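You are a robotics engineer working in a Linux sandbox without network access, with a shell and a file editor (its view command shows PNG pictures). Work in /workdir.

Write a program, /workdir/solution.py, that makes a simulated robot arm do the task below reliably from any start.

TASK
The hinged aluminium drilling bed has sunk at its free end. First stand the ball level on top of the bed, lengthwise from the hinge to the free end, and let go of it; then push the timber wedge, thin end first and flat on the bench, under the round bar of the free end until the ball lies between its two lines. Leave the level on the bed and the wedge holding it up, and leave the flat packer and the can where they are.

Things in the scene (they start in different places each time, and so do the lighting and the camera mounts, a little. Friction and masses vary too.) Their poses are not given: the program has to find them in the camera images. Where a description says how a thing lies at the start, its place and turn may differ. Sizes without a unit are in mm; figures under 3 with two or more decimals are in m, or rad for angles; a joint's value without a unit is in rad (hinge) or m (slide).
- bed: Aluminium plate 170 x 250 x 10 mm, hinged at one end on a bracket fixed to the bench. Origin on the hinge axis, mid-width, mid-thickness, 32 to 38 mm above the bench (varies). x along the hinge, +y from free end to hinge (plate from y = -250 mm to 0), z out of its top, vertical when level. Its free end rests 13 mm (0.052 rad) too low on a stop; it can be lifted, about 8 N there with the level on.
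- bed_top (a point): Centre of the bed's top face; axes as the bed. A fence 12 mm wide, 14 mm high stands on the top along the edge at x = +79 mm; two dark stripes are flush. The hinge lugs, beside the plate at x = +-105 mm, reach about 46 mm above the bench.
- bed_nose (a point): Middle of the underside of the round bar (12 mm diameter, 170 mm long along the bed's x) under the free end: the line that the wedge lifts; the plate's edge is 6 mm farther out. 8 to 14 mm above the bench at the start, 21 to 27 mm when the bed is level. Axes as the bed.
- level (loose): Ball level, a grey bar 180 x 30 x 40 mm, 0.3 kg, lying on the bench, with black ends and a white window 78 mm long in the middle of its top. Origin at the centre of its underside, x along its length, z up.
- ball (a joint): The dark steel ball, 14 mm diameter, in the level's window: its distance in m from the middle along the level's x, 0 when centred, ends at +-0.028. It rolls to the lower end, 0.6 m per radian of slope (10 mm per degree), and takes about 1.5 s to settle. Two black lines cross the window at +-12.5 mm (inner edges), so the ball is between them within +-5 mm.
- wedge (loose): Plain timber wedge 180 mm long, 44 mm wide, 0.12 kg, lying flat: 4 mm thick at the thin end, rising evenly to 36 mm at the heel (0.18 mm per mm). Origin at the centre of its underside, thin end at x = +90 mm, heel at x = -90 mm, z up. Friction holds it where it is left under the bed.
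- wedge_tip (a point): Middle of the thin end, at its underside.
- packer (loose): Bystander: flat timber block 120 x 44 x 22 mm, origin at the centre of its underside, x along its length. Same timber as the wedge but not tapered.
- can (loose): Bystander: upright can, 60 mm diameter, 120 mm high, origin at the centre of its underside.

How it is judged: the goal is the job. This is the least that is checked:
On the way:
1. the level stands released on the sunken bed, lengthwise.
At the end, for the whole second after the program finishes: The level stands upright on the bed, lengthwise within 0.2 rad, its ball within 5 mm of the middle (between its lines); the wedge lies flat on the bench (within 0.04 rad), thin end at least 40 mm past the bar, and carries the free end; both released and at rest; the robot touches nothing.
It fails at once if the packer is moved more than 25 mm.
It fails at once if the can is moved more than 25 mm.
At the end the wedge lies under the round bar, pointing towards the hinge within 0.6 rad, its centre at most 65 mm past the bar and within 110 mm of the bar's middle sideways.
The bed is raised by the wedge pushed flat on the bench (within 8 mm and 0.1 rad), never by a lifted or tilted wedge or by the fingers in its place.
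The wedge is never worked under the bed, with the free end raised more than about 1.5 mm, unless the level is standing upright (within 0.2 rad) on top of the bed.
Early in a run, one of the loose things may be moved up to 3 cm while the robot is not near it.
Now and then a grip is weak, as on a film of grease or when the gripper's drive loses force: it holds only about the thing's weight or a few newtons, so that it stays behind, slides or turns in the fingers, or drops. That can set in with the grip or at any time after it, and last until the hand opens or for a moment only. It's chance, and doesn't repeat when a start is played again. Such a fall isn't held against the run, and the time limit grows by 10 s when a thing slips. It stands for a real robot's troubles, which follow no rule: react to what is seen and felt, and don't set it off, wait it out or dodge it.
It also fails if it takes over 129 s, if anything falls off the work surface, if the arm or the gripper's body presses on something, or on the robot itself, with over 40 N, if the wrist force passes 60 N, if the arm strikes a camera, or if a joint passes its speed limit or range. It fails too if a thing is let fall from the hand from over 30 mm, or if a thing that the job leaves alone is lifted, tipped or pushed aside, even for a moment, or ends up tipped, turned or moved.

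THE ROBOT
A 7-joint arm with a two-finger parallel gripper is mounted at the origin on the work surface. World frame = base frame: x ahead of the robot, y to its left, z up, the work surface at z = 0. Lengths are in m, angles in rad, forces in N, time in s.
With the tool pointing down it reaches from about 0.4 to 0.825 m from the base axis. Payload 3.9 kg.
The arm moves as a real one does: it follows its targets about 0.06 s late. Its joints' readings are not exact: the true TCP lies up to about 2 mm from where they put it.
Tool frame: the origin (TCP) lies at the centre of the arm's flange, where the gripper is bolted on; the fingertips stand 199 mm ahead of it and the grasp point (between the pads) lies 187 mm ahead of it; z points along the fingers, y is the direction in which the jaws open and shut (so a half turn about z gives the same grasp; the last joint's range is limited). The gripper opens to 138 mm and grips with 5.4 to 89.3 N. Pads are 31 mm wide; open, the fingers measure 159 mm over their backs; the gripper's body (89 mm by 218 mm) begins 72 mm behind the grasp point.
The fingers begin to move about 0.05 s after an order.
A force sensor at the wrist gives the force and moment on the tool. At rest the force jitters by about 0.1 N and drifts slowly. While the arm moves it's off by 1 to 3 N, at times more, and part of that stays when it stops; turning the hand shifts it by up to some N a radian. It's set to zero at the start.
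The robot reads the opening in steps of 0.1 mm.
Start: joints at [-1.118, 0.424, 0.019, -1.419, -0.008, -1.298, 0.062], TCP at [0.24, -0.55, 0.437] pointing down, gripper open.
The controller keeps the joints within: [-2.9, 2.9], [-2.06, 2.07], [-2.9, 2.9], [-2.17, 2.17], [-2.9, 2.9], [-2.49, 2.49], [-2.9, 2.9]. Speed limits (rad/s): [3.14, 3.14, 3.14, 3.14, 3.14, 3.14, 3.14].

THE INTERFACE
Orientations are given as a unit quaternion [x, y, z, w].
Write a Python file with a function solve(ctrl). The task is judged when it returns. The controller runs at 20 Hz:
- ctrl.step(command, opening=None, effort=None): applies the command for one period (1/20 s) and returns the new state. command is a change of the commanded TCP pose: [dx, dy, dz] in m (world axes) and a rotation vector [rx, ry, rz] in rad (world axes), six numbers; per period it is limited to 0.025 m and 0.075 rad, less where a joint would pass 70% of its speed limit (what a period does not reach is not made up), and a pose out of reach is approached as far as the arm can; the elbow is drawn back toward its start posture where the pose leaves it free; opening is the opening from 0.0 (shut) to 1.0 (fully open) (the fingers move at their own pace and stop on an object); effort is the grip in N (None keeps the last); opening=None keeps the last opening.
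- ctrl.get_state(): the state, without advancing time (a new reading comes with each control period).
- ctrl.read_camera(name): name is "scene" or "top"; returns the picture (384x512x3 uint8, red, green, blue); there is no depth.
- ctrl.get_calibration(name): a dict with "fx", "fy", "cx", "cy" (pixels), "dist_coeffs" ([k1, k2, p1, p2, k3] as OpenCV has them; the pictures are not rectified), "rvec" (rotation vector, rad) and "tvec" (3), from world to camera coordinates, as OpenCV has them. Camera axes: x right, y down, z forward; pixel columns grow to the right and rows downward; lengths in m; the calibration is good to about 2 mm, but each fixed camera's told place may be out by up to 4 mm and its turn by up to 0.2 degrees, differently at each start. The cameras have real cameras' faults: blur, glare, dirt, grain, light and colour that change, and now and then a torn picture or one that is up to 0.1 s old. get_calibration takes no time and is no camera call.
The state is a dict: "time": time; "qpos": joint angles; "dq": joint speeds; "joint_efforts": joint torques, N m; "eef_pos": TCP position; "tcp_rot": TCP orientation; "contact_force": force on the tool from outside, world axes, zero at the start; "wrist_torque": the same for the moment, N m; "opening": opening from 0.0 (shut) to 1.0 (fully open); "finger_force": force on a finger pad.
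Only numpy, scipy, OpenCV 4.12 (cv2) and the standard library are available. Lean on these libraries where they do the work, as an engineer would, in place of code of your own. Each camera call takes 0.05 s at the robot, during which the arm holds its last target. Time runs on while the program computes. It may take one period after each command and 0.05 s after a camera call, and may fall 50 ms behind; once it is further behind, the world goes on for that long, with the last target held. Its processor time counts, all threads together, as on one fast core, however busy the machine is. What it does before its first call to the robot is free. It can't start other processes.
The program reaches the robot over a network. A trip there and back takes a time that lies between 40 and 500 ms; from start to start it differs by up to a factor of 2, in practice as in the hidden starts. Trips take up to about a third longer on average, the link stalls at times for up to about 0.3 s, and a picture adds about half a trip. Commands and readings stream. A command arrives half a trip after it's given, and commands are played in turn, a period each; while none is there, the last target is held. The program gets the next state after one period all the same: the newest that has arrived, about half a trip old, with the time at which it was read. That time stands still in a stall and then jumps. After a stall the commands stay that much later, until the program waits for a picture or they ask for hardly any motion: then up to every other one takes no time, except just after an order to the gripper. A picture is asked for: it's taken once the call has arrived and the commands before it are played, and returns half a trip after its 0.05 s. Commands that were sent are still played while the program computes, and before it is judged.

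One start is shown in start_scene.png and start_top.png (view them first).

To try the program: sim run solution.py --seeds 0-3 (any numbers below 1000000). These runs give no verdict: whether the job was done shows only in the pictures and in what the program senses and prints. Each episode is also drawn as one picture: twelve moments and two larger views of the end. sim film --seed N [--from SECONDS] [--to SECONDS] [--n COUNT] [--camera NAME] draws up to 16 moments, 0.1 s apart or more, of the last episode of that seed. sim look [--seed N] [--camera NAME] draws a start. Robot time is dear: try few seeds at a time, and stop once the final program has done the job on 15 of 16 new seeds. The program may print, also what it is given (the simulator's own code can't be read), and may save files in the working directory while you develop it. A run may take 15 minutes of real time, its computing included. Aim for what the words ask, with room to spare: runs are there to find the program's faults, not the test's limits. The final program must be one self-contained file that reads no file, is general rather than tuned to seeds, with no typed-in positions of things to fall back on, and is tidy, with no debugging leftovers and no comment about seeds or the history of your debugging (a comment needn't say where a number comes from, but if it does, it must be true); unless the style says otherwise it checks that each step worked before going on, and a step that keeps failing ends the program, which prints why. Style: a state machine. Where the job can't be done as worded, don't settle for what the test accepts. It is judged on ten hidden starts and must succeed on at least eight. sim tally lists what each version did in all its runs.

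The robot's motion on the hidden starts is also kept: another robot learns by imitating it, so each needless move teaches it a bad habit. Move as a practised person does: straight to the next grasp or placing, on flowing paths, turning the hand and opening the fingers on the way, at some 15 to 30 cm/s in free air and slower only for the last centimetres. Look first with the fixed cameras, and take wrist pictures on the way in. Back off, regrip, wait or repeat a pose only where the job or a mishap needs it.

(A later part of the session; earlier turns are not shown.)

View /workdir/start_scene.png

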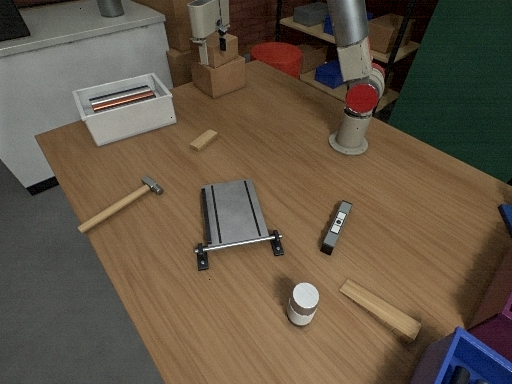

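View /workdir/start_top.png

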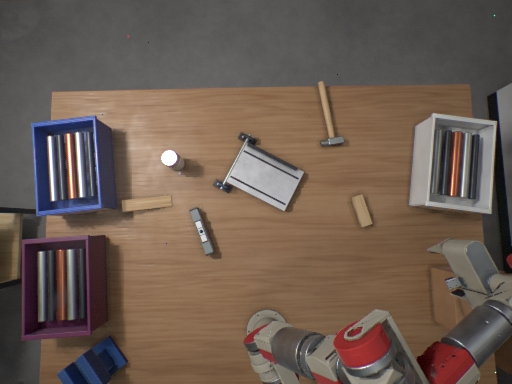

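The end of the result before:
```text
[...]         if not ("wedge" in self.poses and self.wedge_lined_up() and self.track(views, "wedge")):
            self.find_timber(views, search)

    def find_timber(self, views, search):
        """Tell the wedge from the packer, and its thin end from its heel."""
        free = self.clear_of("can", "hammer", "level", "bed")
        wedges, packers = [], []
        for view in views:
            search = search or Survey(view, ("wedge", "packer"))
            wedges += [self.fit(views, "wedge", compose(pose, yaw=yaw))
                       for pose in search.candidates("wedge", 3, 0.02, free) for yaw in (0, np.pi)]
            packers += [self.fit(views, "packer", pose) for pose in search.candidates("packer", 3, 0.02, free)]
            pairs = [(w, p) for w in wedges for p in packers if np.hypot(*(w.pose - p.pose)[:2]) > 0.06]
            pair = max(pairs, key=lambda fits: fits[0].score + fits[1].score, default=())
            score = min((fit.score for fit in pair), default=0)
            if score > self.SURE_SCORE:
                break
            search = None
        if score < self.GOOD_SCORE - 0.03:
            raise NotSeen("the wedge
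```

```bash
cd /workdir && tail -c 2800 dev/p1_vision.py; cat dev/ed.py dev/tr.py dev/dev.py dev/chk.py dev/show.py; sim tally; ls
```

```text
t in pair), default=0)
            if score > self.SURE_SCORE:
                break
            search = None
        if score < self.GOOD_SCORE - 0.03:
            raise NotSeen("the wedge and the packer are not both to be seen")
        self.poses.update(wedge=pair[0].pose, packer=pair[1].pose)

    def unobstructed(self, views, kind):
        """The views with those things masked that can stand in front of this one."""
        views = [view.copy() for view in views]
        screens = [] if kind == "can" else self.boxes("can")
        if kind == "wedge" and self.wedge_lined_up():
            screens += [replace(self.boxes("bed")[0], height=BED_TOP_AT_HINGE)] + self.boxes("level")
        for view, box in itertools.product(views, screens):
            distances = [np.hypot(*(view.camera.position - pose)[:2]) for pose in (box.pose, self.poses[kind])]
            if kind == "wedge" or distances[0] < distances[1]:
                view.hide_solid(box.corners())
        return views

    def track(self, views, kind):
        """Look for a thing near its last place and follow it if it has moved. False if it is not seen well."""
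        views, pose = self.unobstructed(views, kind), self.poses[kind]
        under_bed = kind == "wedge" and self.wedge_lined_up()
        span = (0.05, 0.012, 0.1) if under_bed else (0.04, 0.04, 0.1 if kind == "packer" else 0.3)
        still, moved = self.fit(views, kind, pose, self.TRIM), self.fit(views, kind, pose, span)
        has_moved = moved.score > max(still.score + 0.04, self.SURE_SCORE) and moved.visible > 0.6 * still.visible
        fit = moved if has_moved else still
        debug('track', kind, len(views), still, moved, pose)
        if under_bed and fit.visible < 0.3 and self.wedge_depth(pose) > 0.06:
            return True  # Too little of it shows; its place is known from the hand and the ball.
        if fit.visible < 0.35 or fit.score < self.GOOD_SCORE:
            return False
        if kind == "level" and self.on_bed(fit.pose):  # The bed's stripes can pass for its edges; the window cannot.
            if not any(read_ball(view, fit.pose, self.level_foot(fit.pose)) for view in views):
                return False
        if has_moved or len(views) > 1:
            self.poses[kind] = fit.pose
        return True

    def ball(self, view, sag):
        """The ball's place, positive towards the hinge; None if the view does not show it."""
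        pose = self.fit([view], "level", self.poses["level"], (0.009, 0.006, 0.07), sag).pose
        if np.cos(self.in_bed_frame(pose)[2]) < 0:
            pose = compose(pose, yaw=np.pi)
        reading = read_ball(view, pose, self.level_foot(pose, sag))
        debug('ball', view.camera.name, reading)
        return reading[0] if reading and reading[1] < 0.002 else None
def sub(f,*pairs):
    s=open(f).read()
    for a,b in pairs:
        assert s.count(a)==1,(a,s.count(a)); s=s.replace(a,b)
    open(f,'w').write(s)
def between(f,a,b,new):
    s=open(f).read(); i=s.index(a); j=s.index(b,i) if b else len(s)
    open(f,'w').write(s[:i]+new+s[j:])
import pickle,sys,numpy as np
from scipy.spatial.transform import Rotation as Ro
np.set_printoptions(precision=1,suppress=True,linewidth=200,floatmode='fixed')
L=pickle.load(open('/workdir/data/r%s.pkl'%sys.argv[1],'rb')); t0,t1=map(float,sys.argv[2:4]); ev=int(sys.argv[4]) if len(sys.argv)>4 else 1
S=[s for s in L['steps'] if t0<=s[2]['time']<=t1]; o=S[0][0].copy(); o[2]=0
R=Ro.from_euler('z',-o[3])
for c,m,s,n in S[::ev]:
    tilt=(Ro.from_euler('z',-c[3])*Ro.from_quat(s['tcp_rot'])*Ro.from_euler('x',np.pi)).as_rotvec()*1e3
    print('%.2f'%s['time'],'cmd',R.apply(c[:3]-o[:3])*1e3,'meas',R.apply(m[:3]-o[:3])*1e3,'rot',tilt,'F',R.apply(s['contact_force']),'T',R.apply(s['wrist_torque'])*100,'w %.1f ff %.1f'%(s['opening']*138,s['finger_force']))
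import pickle,sys,numpy as np
for s in sys.argv[1:]:
    L=pickle.load(open('/workdir/data/r%s.pkl'%s,'rb')); S=L['steps']
    C=np.array([x[0][:3] for x in S]); M=np.array([x[1][:3] for x in S]); 
    st=[(i,l.split()[-1]) for i,l in enumerate(L['text']) if 'STATE' in l]
    out={}
    for i,x in enumerate(S):
        name=[n for k,n in st if k<x[3]][-1]
        seg=C[max(0,i-22):i+1]
        if len(seg)<2 or M[i,2]>.075 or name in('push_wedge',): continue
        u=np.linspace(0,len(seg)-1,300); D=np.c_[[np.interp(u,np.arange(len(seg)),c) for c in seg.T]].T
        d=np.linalg.norm(D-M[i],axis=1).min(); out[name]=max(out.get(name,0),round(d*1e3,1))
    print(s,{k:float(v) for k,v in out.items()})
from common import *
import devsol; devsol.VERBOSE=False
from devsol import *
import sys
ims=[]
for s in sys.argv[1:]:
    L=pickle.load(open('../data/r%s.pkl'%s,'rb')); pics=[p for p in L['pics'] if p[0]=='scene']
    def view(p):
        c=Camera('scene',L['cal']['scene']); c.matrix=L['pics'][-1][5] if L['pics'][-1][0]=='scene' else pics[-1][5]; v=View(c,p[1]); v.hidden=p[2]; return v
    W=World(); W.poses=dict(pics[-1][4]); out=[]
    for k in('can','packer','hammer'):
        if k not in W.poses: out.append('no '+k); continue
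        fs=[W.fit([view(p)],k,W.poses[k],(.034,.034,.1)) for p in (pics[0],pics[-1])]
        out.append('%s %.1fmm (%.2f vis %.1f)'%(k,np.hypot(*(fs[0].pose-fs[1].pose)[:2])*1e3,fs[1].score,fs[1].visible))
    lv=W.in_bed_frame(W.fit([view(pics[-1])],'level',W.poses['level'],sag=0).pose)
    print(s,*out,'level',lv.round(3),'wedge',W.in_bed_frame(W.poses['wedge']).round(3),'depth %.3f'%W.wedge_depth(W.poses['wedge']))
    c=view(pics[-1]).camera.project(to_world(W.poses['bed'],[-.07,0,.06])).round().astype(int)
    im=cv2.resize(pics[-1][1][c[1]-55:c[1]+55,c[0]-60:c[0]+60],None,fx=4,fy=4,interpolation=cv2.INTER_CUBIC); cv2.putText(im,s,(5,25),0,.8,(255,255,0),2); ims.append(im)
save('/tmp/z.png',grid(ims,4))
import pickle,sys,re
for s in sys.argv[1:]:
    print('=====',s)
    for l in pickle.load(open('/workdir/data/r%s.pkl'%s,'rb'))['text']:
        l=l.replace('np.float64','').replace('array','').replace('Fit(pose=','('); print(re.sub(r' +',' ',re.sub(r'(\.\d{4})\d+',r'\1',l)))
version 1, dev/capture.py: 4 runs, on seeds 0-3; peak wrist force 3 N, highest fall 0 mm, largest shift of a thing to be left alone 0 mm
version 2, dev/capture.py: 20 runs, on seeds 4-23; peak wrist force 3 N, highest fall 0 mm, largest shift of a thing to be left alone 0 mm
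version 3, dev/probe.py: 1 runs, on seeds 1; peak wrist force 26 N, highest fall 0 mm, largest shift of a thing to be left alone 0 mm
version 4, dev/capture.py: 8 runs, on seeds 24-31; peak wrist force 3 N, highest fall 0 mm, largest shift of a thing to be left alone 0 mm
version 5, dev/devsol.py: 2 runs, on seeds 1-2; peak wrist force 22 N, highest fall 0 mm, largest shift of a thing to be left alone 0 mm
version 6, dev/devsol.py: 3 runs, on seeds 2-4; peak wrist force 18 N, highest fall 0 mm, largest shift of a thing to be left alone 0 mm
version 7, dev/devsol.py: 6 runs, on seeds 5-6,14,16,20,25; peak wrist force 22 N, highest fall 0 mm, largest shift of a thing to be left alone 0 mm
version 8, dev/devsol.py: 6 runs, on seeds 0,7-9,16,24; peak wrist force 27 N, highest fall 0 mm, largest shift of a thing to be left alone 0 mm
The program as it stands hasn't run.
data
dev
pics
solution.py
start_scene.png
start_top.png
```

```bash
cd /workdir/dev && python3 show.py 0 7 8 9 16 24 | grep -E '=====|closed|touch|pushed|STATE finish'; python3 tr.py 7 13 21 1 | cut -c1-170 | head -150
```

```text
===== 0
6.17 closed 0.0302 19.7905 0.0006 0.0003
10.57 touch -2.0845 -2.2833 -0.6134 -4.2824
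15.54 closed 0.0441 23.9034 0.0011 0.0000
23.70 pushed 0.1138 ball -0.0077 slip -0.0055 [-4.1366 -9.9506 6.9839] -3.6725 [ -5.6806 -16.9788 -1.4216 -11.9165 22.7298]
25.98 pushed 0.0165 ball -0.0003 slip -0.0062 [-3.4627 -9.6503 5.0385] -3.6725 [ -5.4575 -16.821 -2.0432 -12.84 21.9255]
25.98 STATE finish
===== 7
6.67 closed 0.0301 19.8405 0.0011 0.0001
9.93 touch 2.0116 -1.4420 -1.9589 -4.4752
16.18 closed 0.0441 24.0016 0.0017 -0.0020
22.65 pushed 0.1368 ball -0.0109 slip -0.0040 [-6.0212 -8.2632 10.8062] -1.3705 [ -8.5708 -22.0617 -1.3482 -9.475 -27.2009]
25.31 pushed 0.0232 ball 0.0002 slip -0.0066 [-4.3355 -9.6212 10.9392] -1.3705 [ -9.5292 -22.7056 -2.4761 -15.3986 -28.0426]
25.31 STATE finish
===== 8
7.66 closed 0.0300 19.9701 0.0011 0.0004
11.62 touch -0.6770 -3.1296 0.0735 -3.9173
17.60 closed 0.0441 23.9896 0.0017 0.0000
24.85 pushed 0.1217 ball -0.0032 slip -0.0030 [-0.0793 -5.3997 4.7145] -2.6253 [-0.8948 -5.3719 0.2486 7.3036 8.7285]
26.93 pushed 0.0068 ball 0.0002 slip -0.0036 [-0.081 -5.1561 4.7233] -2.6253 [-0.8108 -5.0798 0.1885 8.5948 8.5465]
26.93 STATE finish
===== 9
7.47 closed 0.0300 19.9889 0.0011 0.0002
11.03 touch 1.3697 -0.4847 2.0711 -5.2953
17.19 closed 0.0445 23.7993 0.0017 -0.0005
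25.27 pushed 0.1332 ball -0.0055 slip -0.0105 [-1.4934 -9.0819 9.0281] -2.6509 [ -1.4405 -18.4888 -1.2825 -14.6807 23.3013]
27.43 pushed 0.0117 ball 0.0009 slip -0.0127 [-1.8986 -8.0654 8.876 ] -2.6509 [ -1.969 -17.715 -1.8478 -15.3872 22.5046]
27.43 STATE finish
===== 16
7.26 closed 0.0301 20.1162 0.0011 0.0001
11.67 touch -2.2238 -2.4146 -0.0504 -4.1434
17.58 closed 0.0442 23.8498 0.0017 0.0007
25.73 pushed 0.1130 ball -0.0095 slip -0.0018 [-3.074 -6.1658 2.4365] -2.6046 [ -8.2158 -17.0628 -0.8218 -15.4177 -18.6164]
28.23 pushed 0.0202 ball -0.0001 slip -0.0036 [-2.7749 -6.4818 3.5888] -2.6046 [ -7.8164 -17.6102 -0.6925 -10.5128 -18.8248]
28.23 STATE finish
===== 24
6.17 closed 0.0300 19.9837 0.0006 0.0002
9.45 touch 1.1335 -0.8635 -0.1026 -4.8649
14.98 closed 0.0442 23.8343 0.0011 0.0004
21.12 pushed 0.1319 ball -0.0077 slip -0.0033 [-2.2202 -6.2408 6.3264] -2.6294 [ -3.8757 -15.6395 -1.6129 -9.3788 -20.6387]
23.39 pushed 0.0164 ball -0.0001 slip -0.0053 [-2.0476 -6.3091 7.2842] -2.6294 [ -4.4267 -16.4479 -2.0419 -11.1936 -20.9844]
23.39 STATE finish
13.01 cmd [  0.0   0.0 116.3] meas [  0.2 126.5 121.9] rot [ 13.5 -33.5 505.5] F [ 0.1  0.2 -1.2] T [-0.0  3.6 -0.2] w 84.0 ff 0.0
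13.07 cmd [ -1.1 -10.7 116.3] meas [  1.3 114.0 121.9] rot [ 13.5 -32.2 498.1] F [ 0.0 -0.8 -1.0] T [-0.4  3.8  0.5] w 84.0 ff 0.0
13.11 cmd [ -2.4 -21.3 116.3] meas [  2.0 105.1 121.8] rot [ 13.7 -31.1 505.7] F [-0.2 -0.4 -0.4] T [0.6 4.2 1.0] w 84.0 ff 0.0
13.17 cmd [ -3.8 -31.9 116.3] meas [  2.7  92.6 121.8] rot [ 13.7 -29.7 498.3] F [-0.7 -0.1 -1.5] T [1.5 3.7 0.2] w 84.0 ff 0.0
13.20 cmd [ -5.4 -42.5 116.3] meas [  3.0  85.4 121.8] rot [ 14.0 -28.8 513.5] F [-0.1 -0.5 -2.2] T [0.4 4.4 0.1] w 84.0 ff 0.0
13.26 cmd [ -7.2 -53.1 116.3] meas [  3.4  72.9 121.8] rot [ 14.0 -27.4 506.1] F [ 0.1  0.9 -2.1] T [0.0 3.4 0.9] w 84.0 ff 0.0
13.30 cmd [ -9.2 -63.6 116.3] meas [  3.5  64.0 121.7] rot [ 14.1 -26.3 513.7] F [ 0.7  0.3 -2.1] T [0.7 3.3 1.4] w 84.0 ff 0.0
13.37 cmd [-11.3 -74.1 116.3] meas [  3.4  49.7 121.7] rot [ 14.0 -24.7 498.7] F [ 0.9 -0.9 -1.3] T [0.2 1.8 0.0] w 84.0 ff 0.0
13.43 cmd [-13.6 -84.5 116.2] meas [  3.1  37.1 121.7] rot [ 13.9 -23.3 490.8] F [-0.3 -0.6 -2.2] T [ 0.3  1.9 -0.5] w 84.0 ff 0.0
13.47 cmd [-16.0 -94.4 115.9] meas [  2.7  28.2 121.7] rot [ 14.0 -22.1 496.3] F [ 0.6 -0.2 -2.1] T [0.8 2.7 0.8] w 84.0 ff 0.0
13.52 cmd [ -18.3 -103.7  115.2] meas [  2.1  17.5 121.6] rot [ 14.0 -20.9 491.5] F [-0.2 -0.6 -1.9] T [0.7 1.6 1.4] w 84.0 ff 0.0
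13.58 cmd [ -20.6 -112.1  114.3] meas [  1.0   3.2 121.6] rot [ 13.7 -19.3 468.1] F [ 0.8 -0.1 -2.3] T [ 1.2  2.4 -1.3] w 84.0 ff 0.0
13.63 cmd [ -22.7 -119.6  113.1] meas [ -0.0  -7.4 121.6] rot [ 13.6 -18.0 455.6] F [-0.1 -0.5 -1.5] T [ 1.1  2.4 -0.5] w 84.0 ff 0.0
13.68 cmd [ -24.6 -126.0  111.6] meas [ -1.0 -16.3 121.6] rot [ 13.5 -17.0 446.1] F [ 0.6 -0.8 -2.1] T [ 0.8  1.8 -0.2] w 84.0 ff 0.0
13.72 cmd [ -26.2 -131.3  110.0] meas [ -2.4 -27.0 121.5] rot [ 13.3 -15.8 424.2] F [ 0.1 -0.6 -2.5] T [0.8 1.2 0.5] w 84.0 ff 0.0
13.77 cmd [ -27.5 -135.4  108.4] meas [ -3.6 -35.8 121.5] rot [ 13.2 -14.8 405.0] F [ 0.9 -0.4 -1.6] T [1.7 2.0 1.1] w 84.0 ff 0.0
13.83 cmd [ -28.5 -138.6  106.9] meas [ -5.9 -49.9 121.5] rot [ 12.9 -13.3 358.4] F [ 0.2 -0.4 -1.3] T [ 0.1  1.8 -0.2] w 84.0 ff 0.0
13.88 cmd [ -29.2 -140.7  105.6] meas [ -7.5 -58.7 121.5] rot [ 12.7 -12.3 330.2] F [-0.9  0.2 -2.4] T [-0.1  1.7  0.2] w 84.0 ff 0.0
13.90 cmd [ -29.6 -142.1  104.5] meas [ -8.5 -64.0 121.5] rot [ 12.6 -11.8 313.5] F [-0.3 -0.4 -2.3] T [0.6 2.1 1.0] w 84.0 ff 0.0
13.97 cmd [ -29.9 -142.7  103.7] meas [-11.3 -77.9 121.3] rot [ 12.2 -10.6 256.8] F [ 0.4  0.3 -2.2] T [-0.4  0.1  0.8] w 84.0 ff 0.0
14.03 cmd [ -29.9 -142.9  103.2] meas [-13.9 -89.7 120.8] rot [ 12.0  -9.5 207.7] F [-0.4 -0.8 -1.9] T [ 0.2  1.5 -0.3] w 84.0 ff 0.0
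14.07 cmd [ -29.9 -142.9  103.0] meas [-16.3 -99.6 120.0] rot [ 11.9  -8.6 167.4] F [-0.2 -0.7 -1.3] T [0.4 0.6 0.2] w 84.0 ff 0.0
14.13 cmd [ -29.9 -142.9  103.0] meas [ -19.3 -110.7  118.8] rot [ 11.7  -6.8 123.9] F [-0.5 -0.1 -1.3] T [-1.0  2.9 -1.6] w 84.0 ff 0.0
14.88 cmd [ -29.9 -142.9  102.9] meas [ -29.3 -142.9  103.4] rot [ 1.0 -1.8  0.2] F [ 0.3 -0.2 -1.4] T [ 1.1  0.1 -0.3] w 84.0 ff 0.0
14.93 cmd [ -29.9 -142.9  102.1] meas [ -29.4 -143.0  103.4] rot [ 0.8 -1.6  0.2] F [ 0.1 -0.2 -1.2] T [ 0.9  0.1 -0.9] w 84.0 ff 0.0
14.97 cmd [ -29.9 -142.9   99.7] meas [ -29.5 -143.0  103.3] rot [ 0.6 -1.4  0.3] F [ 0.2 -0.3 -1.5] T [ 1.0  1.5 -0.1] w 84.0 ff 0.0
15.04 cmd [ -29.9 -142.9   95.4] meas [ -29.6 -143.0  103.3] rot [ 0.6 -1.4  0.2] F [ 0.3 -0.2 -1.5] T [ 1.2 -0.8 -0.8] w 84.0 ff 0.0
15.09 cmd [ -29.9 -142.9   89.2] meas [ -29.6 -143.1  103.3] rot [ 0.5 -1.3 -0.0] F [ 0.3 -0.2 -1.3] T [ 0.2 -0.9 -0.8] w 84.0 ff 0.0
15.14 cmd [ -29.9 -142.9   81.3] meas [ -29.8 -143.3  103.2] rot [-0.0 -1.1  0.3] F [ 0.1 -0.4 -1.3] T [-3.1  1.2  0.5] w 84.0 ff 0.0
15.16 cmd [ -29.9 -142.9   72.0] meas [ -29.8 -143.2  103.0] rot [-0.2 -0.8  0.3] F [ 0.2 -0.2 -1.0] T [-1.2  1.0 -0.3] w 84.0 ff 0.0
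15.20 cmd [ -29.9 -142.9   62.0] meas [ -29.9 -143.0  102.3] rot [-0.5  0.2  0.5] F [ 0.6 -0.1 -1.2] T [-0.9 -0.6  0.1] w 84.0 ff 0.0
15.29 cmd [ -29.9 -142.9   51.9] meas [ -30.1 -142.7   99.7] rot [-0.3  0.7  0.7] F [ 0.5 -0.0 -0.8] T [2.0 2.7 0.8] w 84.0 ff 0.0
15.33 cmd [ -29.9 -142.9   42.4] meas [ -29.8 -142.9   97.7] rot [ 0.5 -1.1  0.8] F [ 0.1 -0.1  0.3] T [ 2.2  1.2 -0.7] w 84.0 ff 0.0
15.38 cmd [ -29.9 -142.9   34.0] meas [ -29.2 -143.1   93.0] rot [ 1.0 -3.1  1.0] F [0.5 0.0 1.2] T [ 0.1 -0.1 -0.2] w 84.0 ff 0.0
15.41 cmd [ -29.9 -142.9   27.2] meas [ -29.0 -143.1   89.6] rot [ 1.2 -3.7  0.9] F [ 0.1  0.1 -0.1] T [ 0.9 -2.0 -0.0] w 84.0 ff 0.0
15.49 cmd [ -29.9 -142.9   22.4] meas [ -30.7 -142.5   77.2] rot [0.2 1.5 0.6] F [-0.3  0.5 -0.6] T [1.8 1.7 0.4] w 84.0 ff 0.0
15.53 cmd [ -29.9 -142.9   19.4] meas [ -31.4 -142.2   70.3] rot [-0.7  3.7  0.9] F [-0.9 -0.7 -0.1] T [0.7 3.0 0.1] w 84.0 ff 0.0
15.55 cmd [ -29.9 -142.9   18.2] meas [ -31.5 -142.2   66.9] rot [-0.8  4.1  0.9] F [-0.5 -0.7 -0.2] T [ 0.8  0.8 -0.3] w 84.0 ff 0.0
15.63 cmd [ -29.9 -142.9   18.0] meas [ -31.9 -141.8   49.2] rot [-0.9  5.8  0.7] F [-0.1 -0.7 -2.2] T [ 2.0  2.2 -0.1] w 84.0 ff 0.0
15.68 cmd [ -29.9 -142.9   18.0] meas [ -32.1 -141.8   39.9] rot [-1.1  6.1  0.7] F [ 0.0  0.2 -2.6] T [ 0.6  0.0 -0.4] w 84.0 ff 0.0
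15.73 cmd [ -29.9 -142.9   18.0] meas [ -32.1 -141.8   31.7] rot [-1.2  6.2  0.6] F [ 0.9 -0.2 -3.1] T [ 0.7  0.0 -0.6] w 84.0 ff 0.0
15.79 cmd [ -29.9 -142.9   18.0] meas [ -32.0 -142.0   24.4] rot [-1.2  5.8  0.4] F [ 0.9  0.2 -2.7] T [1.9 0.3 0.9] w 84.0 ff 0.0
15.84 cmd [ -29.9 -142.9   18.0] meas [ -31.8 -142.2   20.5] rot [-1.1  4.9  0.3] F [-0.1  0.3 -2.4] T [ 1.0 -0.4 -0.6] w 84.0 ff 0.0
15.88 cmd [ -29.9 -142.9   18.0] meas [ -31.5 -142.4   19.0] rot [-1.0  4.2  0.3] F [-0.1  0.2 -2.3] T [ 1.5 -0.2  0.1] w 84.0 ff 0.0
15.94 cmd [ -29.9 -142.9   18.0] meas [ -31.0 -142.8   18.1] rot [-0.7  2.6  0.1] F [-0.4 -0.0 -1.5] T [1.6 1.8 1.2] w 84.0 ff 0.0
15.97 cmd [ -29.9 -142.9   18.0] meas [ -30.7 -143.1   18.0] rot [-0.7  1.8  0.2] F [-0.2 -0.3 -0.8] T [ 1.3 -0.7 -0.6] w 83.6 ff 0.0
16.03 cmd [ -29.9 -142.9   18.0] meas [ -30.1 -143.4   17.2] rot [-0.6  0.3  0.1] F [-0.2 -0.2 -1.3] T [-0.2 -0.5 -0.5] w 74.7 ff 0.0
16.07 cmd [ -29.9 -142.9   18.6] meas [ -29.9 -143.5   16.7] rot [-0.5 -0.3  0.0] F [ 0.1 -0.3 -1.5] T [ 0.4 -0.5  0.3] w 65.1 ff 0.0
16.14 cmd [ -29.9 -142.9   19.1] meas [ -30.0 -143.5   16.2] rot [-0.9  0.4  0.1] F [-0.0 -0.1 -1.1] T [ 1.1 -0.8 -1.2] w 47.8 ff 0.0
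16.18 cmd [ -29.9 -142.9   19.7] meas [ -30.0 -143.5   16.0] rot [-1.2  0.7 -0.1] F [0.7 0.5 3.6] T [ 9.9 -0.5  0.9] w 44.1 ff 24.0
16.23 cmd [ -29.9 -142.9   22.0] meas [ -30.1 -143.5   16.0] rot [-1.7  1.3 -0.1] F [-0.1  0.2  4.5] T [ 9.2  0.9 -1.1] w 44.1 ff 24.0
16.28 cmd [ -29.9 -142.9   22.4] meas [ -30.1 -143.5   16.0] rot [-1.9  1.5 -0.1] F [ 0.0 -0.0  4.4] T [ 5.9 -4.2 -1.2] w 44.1 ff 24.0
16.34 cmd [ -29.9 -142.9   24.3] meas [ -30.1 -143.5   16.0] rot [-1.6  1.2 -0.1] F [ 0.1 -0.1  3.4] T [ 5.8 -3.8 -3.3] w 44.1 ff 24.0
16.39 cmd [ -29.9 -142.9   28.1] meas [ -30.0 -143.5   16.0] rot [-1.4  0.6 -0.1] F [ 0.0 -0.3  0.8] T [-0.8 -1.4 -2.7] w 44.1 ff 24.0
16.44 cmd [ -29.9 -142.9   33.0] meas [ -30.3 -143.4   16.0] rot [-1.1  1.0 -0.0] F [ 0.4 -0.2 -2.1] T [-4.1 -5.6  0.2] w 44.1 ff 24.0
16.49 cmd [ -29.9 -142.7   38.0] meas [ -30.7 -143.1   16.3] rot [-1.0  1.7  0.3] F [-0.0 -0.0 -3.2] T [-2.2 -3.4  0.4] w 44.1 ff 24.0
16.53 cmd [ -29.8 -142.1   41.7] meas [ -30.8 -143.0   17.3] rot [-0.9  2.1  2.4] F [ 0.4  0.2 -3.7] T [-2.8 -7.6 -0.5] w 44.1 ff 24.0
16.59 cmd [ -29.6 -140.6   43.7] meas [ -30.8 -143.0   19.9] rot [-0.8  1.7  7.1] F [-0.3 -0.1 -1.8] T [0.0 0.9 0.3] w 44.1 ff 24.0
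16.63 cmd [ -29.2 -138.3   44.0] meas [ -30.5 -143.1   21.3] rot [-0.5  0.5 14.7] F [ 1.0 -0.1 -2.7] T [ -5.0 -14.4  -0.4] w 44.1 ff 24.0
16.68 cmd [ -28.7 -134.8   44.0] meas [ -31.3 -142.9   22.9] rot [-1.0  2.3 25.6] F [ 0.8  0.5 -3.6] T [-4.4 -8.5  0.6] w 44.1 ff 24.0
16.73 cmd [ -28.0 -130.0   44.0] meas [ -32.9 -142.5   27.0] rot [-2.0  5.4 40.3] F [ 0.3  0.4 -3.7] T [-2.2 -3.7  0.7] w 44.1 ff 24.0
16.79 cmd [ -27.2 -124.0   44.0] meas [ -34.2 -142.3   32.7] rot [-2.7  6.6 60.5] F [ 0.3 -0.6 -2.3] T [-0.2 -0.9 -0.2] w 44.1 ff 18.1
16.84 cmd [ -26.3 -116.7   44.0] meas [ -35.4 -142.0   37.7] rot [-4.0  9.3 88.2] F [-1.2  0.1 -1.5] T [-3.8 -3.3  0.2] w 44.1 ff 24.0
16.88 cmd [ -25.3 -108.1   44.0] meas [ -35.4 -141.7   41.0] rot [ -4.1   9.7 109.9] F [-0.0  0.0 -1.6] T [-0.7  0.3  0.5] w 44.1 ff 24.0
16.94 cmd [-24.4 -98.4  44.0] meas [ -34.2 -141.8   43.4] rot [ -3.2   6.0 129.7] F [-0.6 -0.9 -1.4] T [-8.1 -1.1 -1.2] w 44.1 ff 24.0
16.98 cmd [-23.6 -87.8  44.0] meas [ -32.4 -141.1   43.7] rot [ -2.5   1.0 154.5] F [-0.8 -2.2 -2.7] T [-22.8   3.0   1.7] w 44.1 ff 24.0
17.04 cmd [-22.8 -76.4  44.0] meas [ -30.3 -136.3   43.8] rot [ -1.4  -0.6 176.7] F [ 0.9 -1.6 -3.1] T [-18.3 -16.8  -0.0] w 44.1 ff 24.0
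17.08 cmd [-22.3 -64.4  44.0] meas [ -29.8 -131.0   44.0] rot [ -2.4   1.8 202.8] F [-0.5 -0.2 -3.0] T [-8.6  2.2  0.0] w 44.1 ff 24.0
17.14 cmd [-22.0 -52.4  44.0] meas [ -27.3 -122.3   44.5] rot [ -1.4   1.4 220.0] F [-0.4 -0.8 -2.3] T [-8.2 -0.2  0.2] w 44.1 ff 24.0
17.19 cmd [-22.0 -40.3  44.0] meas [ -23.9 -113.9   45.2] rot [  1.7  -1.9 235.1] F [ 0.4 -0.8 -2.0] T [-7.4 -1.0  2.3] w 44.1 ff 24.0
17.22 cmd [-22.1 -28.2  44.0] meas [ -22.0 -109.5   45.6] rot [  3.7  -4.2 260.1] F [ 2.3 -0.9 -2.1] T [ -9.0 -19.3  -0.2] w 44.1 ff 24.0
17.28 cmd [-22.5 -16.2  44.0] meas [-20.1 -96.2  46.1] rot [  4.8  -4.8 258.2] F [ 1.1 -1.1 -1.9] T [-9.4 -2.4 -0.2] w 44.1 ff 24.0
17.33 cmd [-23.2  -4.1  44.0] meas [-19.5 -85.1  45.9] rot [  4.6  -3.9 262.7] F [ 0.4 -0.5 -2.5] T [-8.7 -1.5  0.9] w 44.1 ff 24.0
17.38 cmd [-24.0   7.9  44.0] meas [-18.8 -75.2  45.8] rot [  4.9  -3.5 271.4] F [ 0.6 -1.1 -2.2] T [-8.2 -3.8  0.5] w 44.1 ff 24.0
17.44 cmd [-25.1  19.9  44.0] meas [-18.1 -58.6  45.8] rot [  5.4  -2.9 260.5] F [ 0.7 -0.8 -2.9] T [-3.3 -5.0 -0.1] w 44.1 ff 24.0
17.47 cmd [-26.4  31.7  44.0] meas [-17.9 -52.3  45.8] rot [  5.6  -2.6 280.0] F [ 1.1 -1.4 -3.5] T [-3.1 -4.8 -0.5] w 44.1 ff 24.0
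17.54 cmd [-27.9  43.0  44.0] meas [-17.8 -33.5  45.8] rot [  5.8  -1.9 259.4] F [-0.1  0.3 -3.1] T [-4.1 -4.4 -0.6] w 44.1 ff 24.0
17.59 cmd [-29.5  53.5  44.0] meas [-18.1 -21.1  45.8] rot [  5.9  -1.6 255.4] F [ 0.5 -0.9 -2.8] T [-4.4 -4.6 -0.5] w 44.1 ff 24.0
17.63 cmd [-31.1  63.1  44.0] meas [-18.5 -10.9  45.8] rot [  6.0  -1.3 254.8] F [ 1.0 -0.4 -3.2] T [-6.7 -3.9 -0.4] w 44.1 ff 24.0
17.69 cmd [-32.6  71.6  44.0] meas [-19.4   3.4  45.7] rot [  6.0  -0.9 237.5] F [ 0.7 -0.3 -2.6] T [-4.6 -3.9  0.1] w 44.1 ff 24.0
17.73 cmd [-34.0  78.9  44.0] meas [-20.2  13.5  45.7] rot [  6.0  -0.6 229.1] F [ 0.9  0.1 -2.7] T [-5.4 -2.9 -0.0] w 44.1 ff 24.0
17.78 cmd [-35.2  84.9  44.0] meas [-21.4  25.6  45.7] rot [  6.0  -0.3 210.2] F [ 0.6  1.0 -3.5] T [-4.2 -1.4 -0.9] w 44.1 ff 24.0
17.84 cmd [-36.3  89.6  44.0] meas [-23.1  39.6  45.7] rot [  5.9   0.0 181.8] F [ 0.2 -0.5 -4.2] T [-5.5 -1.5 -0.5] w 44.1 ff 24.0
17.88 cmd [-37.0  93.1  44.0] meas [-24.4  49.5  45.7] rot [  5.9   0.2 164.1] F [ 0.2 -0.0 -3.3] T [-5.2 -0.7 -1.0] w 44.1 ff 24.0
17.93 cmd [-37.6  95.6  43.2] meas [-26.1  61.4  45.7] rot [  5.8   0.5 140.0] F [ 1.0  0.4 -2.4] T [-6.2 -1.9 -1.7] w 44.1 ff 24.0
17.98 cmd [-37.9  97.0  40.7] meas [-27.8  73.3  45.7] rot [  5.8   0.7 117.4] F [ 1.3 -0.5 -1.8] T [-5.7 -0.2 -1.2] w 44.1 ff 24.0
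18.04 cmd [-38.1  97.7  36.4] meas [-30.0  86.2  45.6] rot [ 5.4  4.1 91.2] F [ 1.2  3.2 -2.0] T [30.7  0.9 -0.7] w 44.1 ff 24.0
18.09 cmd [-38.1  97.9  31.1] meas [-31.7  92.2  45.5] rot [ 4.5  3.6 68.8] F [-0.1  1.5 -3.4] T [ 7.7  0.8 -1.2] w 44.1 ff 24.0
18.13 cmd [-38.1  98.0  26.0] meas [-32.9  95.7  45.6] rot [ 3.8  2.6 52.7] F [-0.4 -0.4 -3.3] T [-5.8  2.2 -0.9] w 44.1 ff 24.0
18.19 cmd [-38.1  98.0  22.2] meas [-34.2 100.4  45.7] rot [ 3.5  2.8 35.0] F [ 0.4  0.8 -3.0] T [ 3.5  0.7 -1.2] w 44.1 ff 24.0
18.23 cmd [-38.1  98.0  20.3] meas [-34.7 102.5  45.7] rot [ 3.7  3.0 27.2] F [ 0.6  1.0 -1.9] T [ 5.5  2.2 -0.4] w 44.1 ff 24.0
18.26 cmd [-38.1  98.0  20.0] meas [-35.0 103.7  45.4] rot [ 4.1  2.9 20.5] F [ 0.4  1.5 -1.8] T [9.3 1.7 1.7] w 44.1 ff 24.0
18.32 cmd [-38.1  98.0  19.4] meas [-35.4 102.8  43.6] rot [6.8 1.4 9.1] F [ 0.0 -0.6 -2.5] T [-7.3 -2.6  0.5] w 44.1 ff 24.0
18.38 cmd [-38.1  98.0  18.9] meas [-35.7 101.7  41.6] rot [8.5 0.7 4.5] F [-0.3 -0.5 -0.9] T [-8.6  0.5 -1.3] w 44.1 ff 24.0
18.43 cmd [-38.1  98.0  18.3] meas [-36.0 101.1  37.3] rot [8.6 0.7 2.7] F [ 0.6 -1.1  1.7] T [27.6  7.5  0.2] w 44.1 ff 24.0
18.48 cmd [-38.1  98.0  17.7] meas [-36.4 100.2  31.1] rot [7.5 1.2 0.0] F [ 0.3 -0.9  0.7] T [31.2  5.3 -6.8] w 44.1 ff 24.0
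18.54 cmd [-38.1  98.0  17.1] meas [-36.7  99.1  26.2] rot [ 6.5  2.0 -2.9] F [ 0.7  0.6 -0.2] T [60.5  2.6 -8.8] w 44.1 ff 24.0
18.59 cmd [-38.1  98.0  16.6] meas [-37.3  98.1  24.0] rot [ 4.6  2.1 -4.0] F [ 0.7  0.2 -0.7] T [59.0  7.6 -9.8] w 44.1 ff 24.0
18.63 cmd [-38.1  98.0  16.0] meas [-37.6  97.3  23.1] rot [ 3.4  1.8 -3.8] F [0.3 0.2 0.4] T [60.5 13.7 -4.5] w 44.1 ff 24.0
18.69 cmd [-38.2  98.0  16.0] meas [-37.5  96.9  22.0] rot [ 3.2  1.0 -3.4] F [0.3 0.1 0.6] T [52.1  8.5 -5.3] w 44.1 ff 24.0
18.73 cmd [-38.2  98.0  15.9] meas [-37.5  96.8  21.2] rot [ 3.0  0.5 -3.3] F [ 0.6 -0.4  0.6] T [45.8  4.2 -7.0] w 44.1 ff 24.0
18.77 cmd [-38.2  98.3  15.9] meas [-37.5  96.6  20.4] rot [ 2.8  0.2 -3.3] F [ 0.9 -0.4  0.6] T [46.3  1.5 -8.9] w 44.1 ff 24.0
18.83 cmd [-38.3  98.7  15.8] meas [-37.4  96.5  19.1] rot [ 3.0 -0.3 -2.8] F [ 1.1 -0.0  1.1] T [44.2  2.9 -7.2] w 44.1 ff 24.0
18.89 cmd [-38.4  99.3  15.8] meas [-37.3  96.3  18.2] rot [ 2.5 -0.3 -2.7] F [ 0.4 -0.0  1.5] T [44.1  9.2 -8.1] w 44.1 ff 24.0
18.92 cmd [-38.5 100.2  15.8] meas [-37.3  96.4  18.2] rot [ 2.7 -0.4 -2.1] F [0.7 0.3 5.2] T [49.3 11.6 -4.9] w 44.1 ff 24.0
18.98 cmd [-38.8 101.5  15.8] meas [-37.3  96.4  18.1] rot [ 1.9 -0.9 -2.0] F [ 0.2 -0.1 10.3] T [ 45.5  33.6 -10.5] w 44.1 ff 24.0
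19.02 cmd [-39.0 103.0  15.8] meas [-37.3  96.4  18.1] rot [ 1.3 -1.1 -2.0] F [-0.6  0.0 14.4] T [ 48.2  51.2 -12.5] w 44.1 ff 24.0
19.09 cmd [-39.4 104.9  15.9] meas [-37.3  96.4  18.1] rot [ 0.5 -1.7 -2.0] F [-1.9 -0.0 19.3] T [ 51.8  60.4 -13.6] w 44.1 ff 24.0
19.12 cmd [-39.7 107.1  16.0] meas [-37.2  96.4  18.0] rot [ 0.2 -2.0 -1.7] F [-2.2 -0.1 21.3] T [ 51.7  59.5 -11.5] w 44.1 ff 24.0
19.17 cmd [-40.2 109.7  16.1] meas [-37.2  96.4  18.0] rot [-0.3 -2.7 -1.6] F [-2.8 -0.4 23.2] T [ 43.6  65.4 -11.6] w 44.1 ff 24.0
19.22 cmd [-40.7 112.7  16.2] meas [-37.2  96.4  18.0] rot [-0.9 -3.6 -1.6] F [-3.2 -1.0 25.2] T [33.2 71.7 -9.6] w 44.1 ff 24.0
19.28 cmd [-41.3 116.0  16.2] meas [-37.2  96.3  17.9] rot [-1.0 -4.4 -1.8] F [-3.4 -1.0 27.2] T [31.6 71.4 -3.6] w 44.1 ff 24.0
19.33 cmd [-41.9 119.6  16.3] meas [-37.2  96.3  17.9] rot [-0.9 -4.5 -1.8] F [-3.0 -1.0 26.6] T [33.0 71.3 -0.7] w 44.1 ff 24.0
19.38 cmd [-42.6 123.5  16.4] meas [-37.2  96.3  17.9] rot [-0.6 -4.7 -1.8] F [-2.7 -1.1 26.2] T [36.6 64.2  0.6] w 44.1 ff 24.0
19.43 cmd [-43.3 127.7  16.5] meas [-37.2  96.3  17.9] rot [-0.8 -9.1 -2.1] F [-1.7 -1.7 22.5] T [19.4 52.1 -2.3] w 44.1 ff 24.0
19.48 cmd [-44.1 132.1  16.6] meas [-37.2  96.3  17.8] rot [ -0.6 -12.9  -2.2] F [-0.7 -2.6 21.9] T [ 1.3 28.8  0.4] w 44.1 ff 24.0
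19.53 cmd [-44.9 136.8  16.6] meas [-37.2  96.3  17.8] rot [  0.3 -15.5  -2.3] F [ 0.5 -3.1 18.1] T [-19.2  12.4   1.3] w 44.1 ff 24.0
19.58 cmd [-45.8 141.7  16.7] meas [-37.2  96.3  17.7] rot [  1.3 -18.9  -2.4] F [ 1.4 -3.4 16.7] T [-26.8   6.8  -0.1] w 44.1 ff 24.0
19.63 cmd [-46.6 146.8  16.8] meas [-37.3  96.6  17.7] rot [  2.1 -22.3  -3.0] F [ 1.4 -6.7 15.2] T [-83.1   5.2   3.5] w 44.1 ff 24.0
19.68 cmd [-47.5 152.0  16.9] meas [-37.7  98.2  17.6] rot [  2.1 -23.6  -4.8] F [ 1.1 -6.9 15.1] T [-88.4   2.0   1.6] w 44.1 ff 24.0
19.73 cmd [-48.5 157.3  17.0] meas [-38.3 101.9  17.6] rot [  2.0 -23.6  -5.5] F [ 1.4 -6.3 16.0] T [-84.3   1.5   1.0] w 44.1 ff 24.0
19.77 cmd [-49.4 162.7  17.0] meas [-38.8 105.7  17.6] rot [  2.0 -23.2  -5.2] F [ 1.3 -6.3 15.9] T [-83.8   1.9   0.1] w 44.1 ff 24.0
19.84 cmd [-50.3 168.0  17.1] meas [-39.8 112.8  17.6] rot [  2.1 -22.9  -5.0] F [ 0.7 -5.4 15.5] T [-86.7   2.1   1.6] w 44.1 ff 24.0
19.89 cmd [-51.3 173.4  17.2] meas [-40.6 117.6  17.6] rot [  2.1 -22.9  -5.0] F [ 1.2 -5.3 15.7] T [-87.4   2.0   0.9] w 44.1 ff 24.0
19.94 cmd [-52.2 178.7  17.3] meas [-41.3 122.7  17.6] rot [  2.0 -22.8  -5.0] F [ 0.5 -5.9 15.7] T [-87.3  -1.1   1.8] w 44.1 ff 24.0
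19.98 cmd [-53.1 183.9  17.4] meas [-42.0 127.1  17.6] rot [  2.0 -22.7  -4.9] F [ 1.0 -5.9 15.2] T [-86.4  -1.1   0.3] w 44.1 ff 24.0
20.04 cmd [-54.0 189.0  17.4] meas [-43.0 133.3  17.6] rot [  1.9 -22.5  -4.9] F [ 1.3 -6.0 14.9] T [-87.2  -4.7   0.3] w 44.1 ff 24.0
20.07 cmd [-54.8 193.9  17.5] meas [-43.5 137.0  17.6] rot [  1.9 -22.4  -4.8] F [ 1.2 -5.4 15.3] T [-86.9  -5.6   0.7] w 44.1 ff 24.0
20.14 cmd [-55.6 198.6  17.6] meas [-44.7 144.3  17.6] rot [  1.9 -22.3  -4.7] F [ 0.1 -4.8 15.3] T [-85.7  -6.8   0.8] w 44.1 ff 24.0
20.19 cmd [-56.4 203.0  17.7] meas [-45.5 149.8  17.6] rot [  1.8 -22.2  -4.6] F [ 1.3 -4.6 15.1] T [-86.2  -8.1   0.7] w 44.1 ff 24.0
20.24 cmd [-57.1 207.2  17.8] meas [-46.4 155.2  17.6] rot [  1.8 -22.1  -4.5] F [ 0.7 -4.9 15.1] T [-88.1  -9.7  -0.2] w 44.1 ff 24.0
20.29 cmd [-57.8 211.1  17.8] meas [-47.3 160.5  17.6] rot [  1.8 -22.2  -4.5] F [ 0.6 -5.7 15.3] T [-88.0  -9.9   0.7] w 44.1 ff 24.0
20.32 cmd [-58.4 214.7  17.9] meas [-47.7 162.8  17.6] rot [  1.9 -24.5  -4.6] F [  2.2 -10.4  12.1] T [-176.6  -29.8   -0.5] w 44.1 ff 24.0
20.38 cmd [-59.0 218.0  18.0] meas [-48.3 164.8  17.6] rot [  1.5 -27.8  -7.2] F [  2.5 -12.6  11.8] T [-204.0  -36.0   -0.1] w 44.1 ff 24.0
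20.43 cmd [-59.5 221.0  18.1] meas [-49.1 168.0  17.6] rot [  1.1 -28.9  -9.5] F [  2.2 -12.4  11.4] T [-200.4  -38.8   -0.7] w 44.1 ff 24.0
20.47 cmd [-60.0 223.6  18.1] meas [-49.6 171.0  17.6] rot [  1.0 -28.9  -9.8] F [  2.0 -11.9  12.1] T [-197.0  -40.2   -0.2] w 44.1 ff 24.0
20.53 cmd [-60.4 225.8  18.2] meas [-50.7 176.8  17.6] rot [  1.0 -28.9  -9.8] F [  2.1 -12.1  14.0] T [-199.2  -43.8   -1.1] w 44.1 ff 24.0
20.57 cmd [-60.7 227.7  18.3] meas [-51.3 179.9  17.6] rot [  0.9 -29.2 -10.1] F [  2.8 -12.7  14.3] T [-201.5  -49.1   -1.2] w 44.1 ff 24.0
20.64 cmd [-61.0 229.2  18.4] meas [-52.3 184.3  17.5] rot [  0.5 -29.8 -11.6] F [  2.8 -12.2  15.9] T [-208.5  -56.6   -0.4] w 44.1 ff 24.0
20.69 cmd [-61.2 230.5  18.4] meas [-53.1 187.4  17.5] rot [  0.2 -30.2 -12.8] F [  2.5 -12.5  17.0] T [-210.8  -60.1    0.6] w 44.1 ff 24.0
20.74 cmd [-61.3 231.4  18.5] meas [-53.7 190.2  17.5] rot [ -0.1 -30.6 -14.0] F [  2.7 -13.0  17.1] T [-218.0  -62.1   -1.2] w 44.1 ff 24.0
20.79 cmd [-61.4 232.0  18.6] meas [-54.3 192.7  17.5] rot [ -0.1 -30.7 -15.2] F [  2.9 -12.1  17.1] T [-209.8  -65.5   -0.2] w 44.1 ff 24.0
20.83 cmd [-61.5 232.4  18.7] meas [-54.8 194.7  17.5] rot [ -0.3 -30.6 -16.4] F [  2.6 -11.9  17.5] T [-208.7  -68.6    0.1] w 44.1 ff 24.0
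20.88 cmd [-61.5 232.7  18.8] meas [-55.3 197.0  17.5] rot [ -0.4 -30.5 -17.4] F [  2.3 -12.1  17.3] T [-206.5  -70.0    0.1] w 44.1 ff 24.0
20.94 cmd [-61.6 232.7  18.8] meas [-55.7 199.1  17.5] rot [ -0.5 -30.4 -18.4] F [  2.5 -12.3  17.2] T [-205.9  -72.1    0.4] w 44.1 ff 24.0
20.98 cmd [-61.6 232.7  18.9] meas [-56.0 200.4  17.5] rot [ -0.6 -30.3 -18.9] F [  2.3 -12.0  17.2] T [-205.2  -73.1   -0.9] w 44.1 ff 24.0
```

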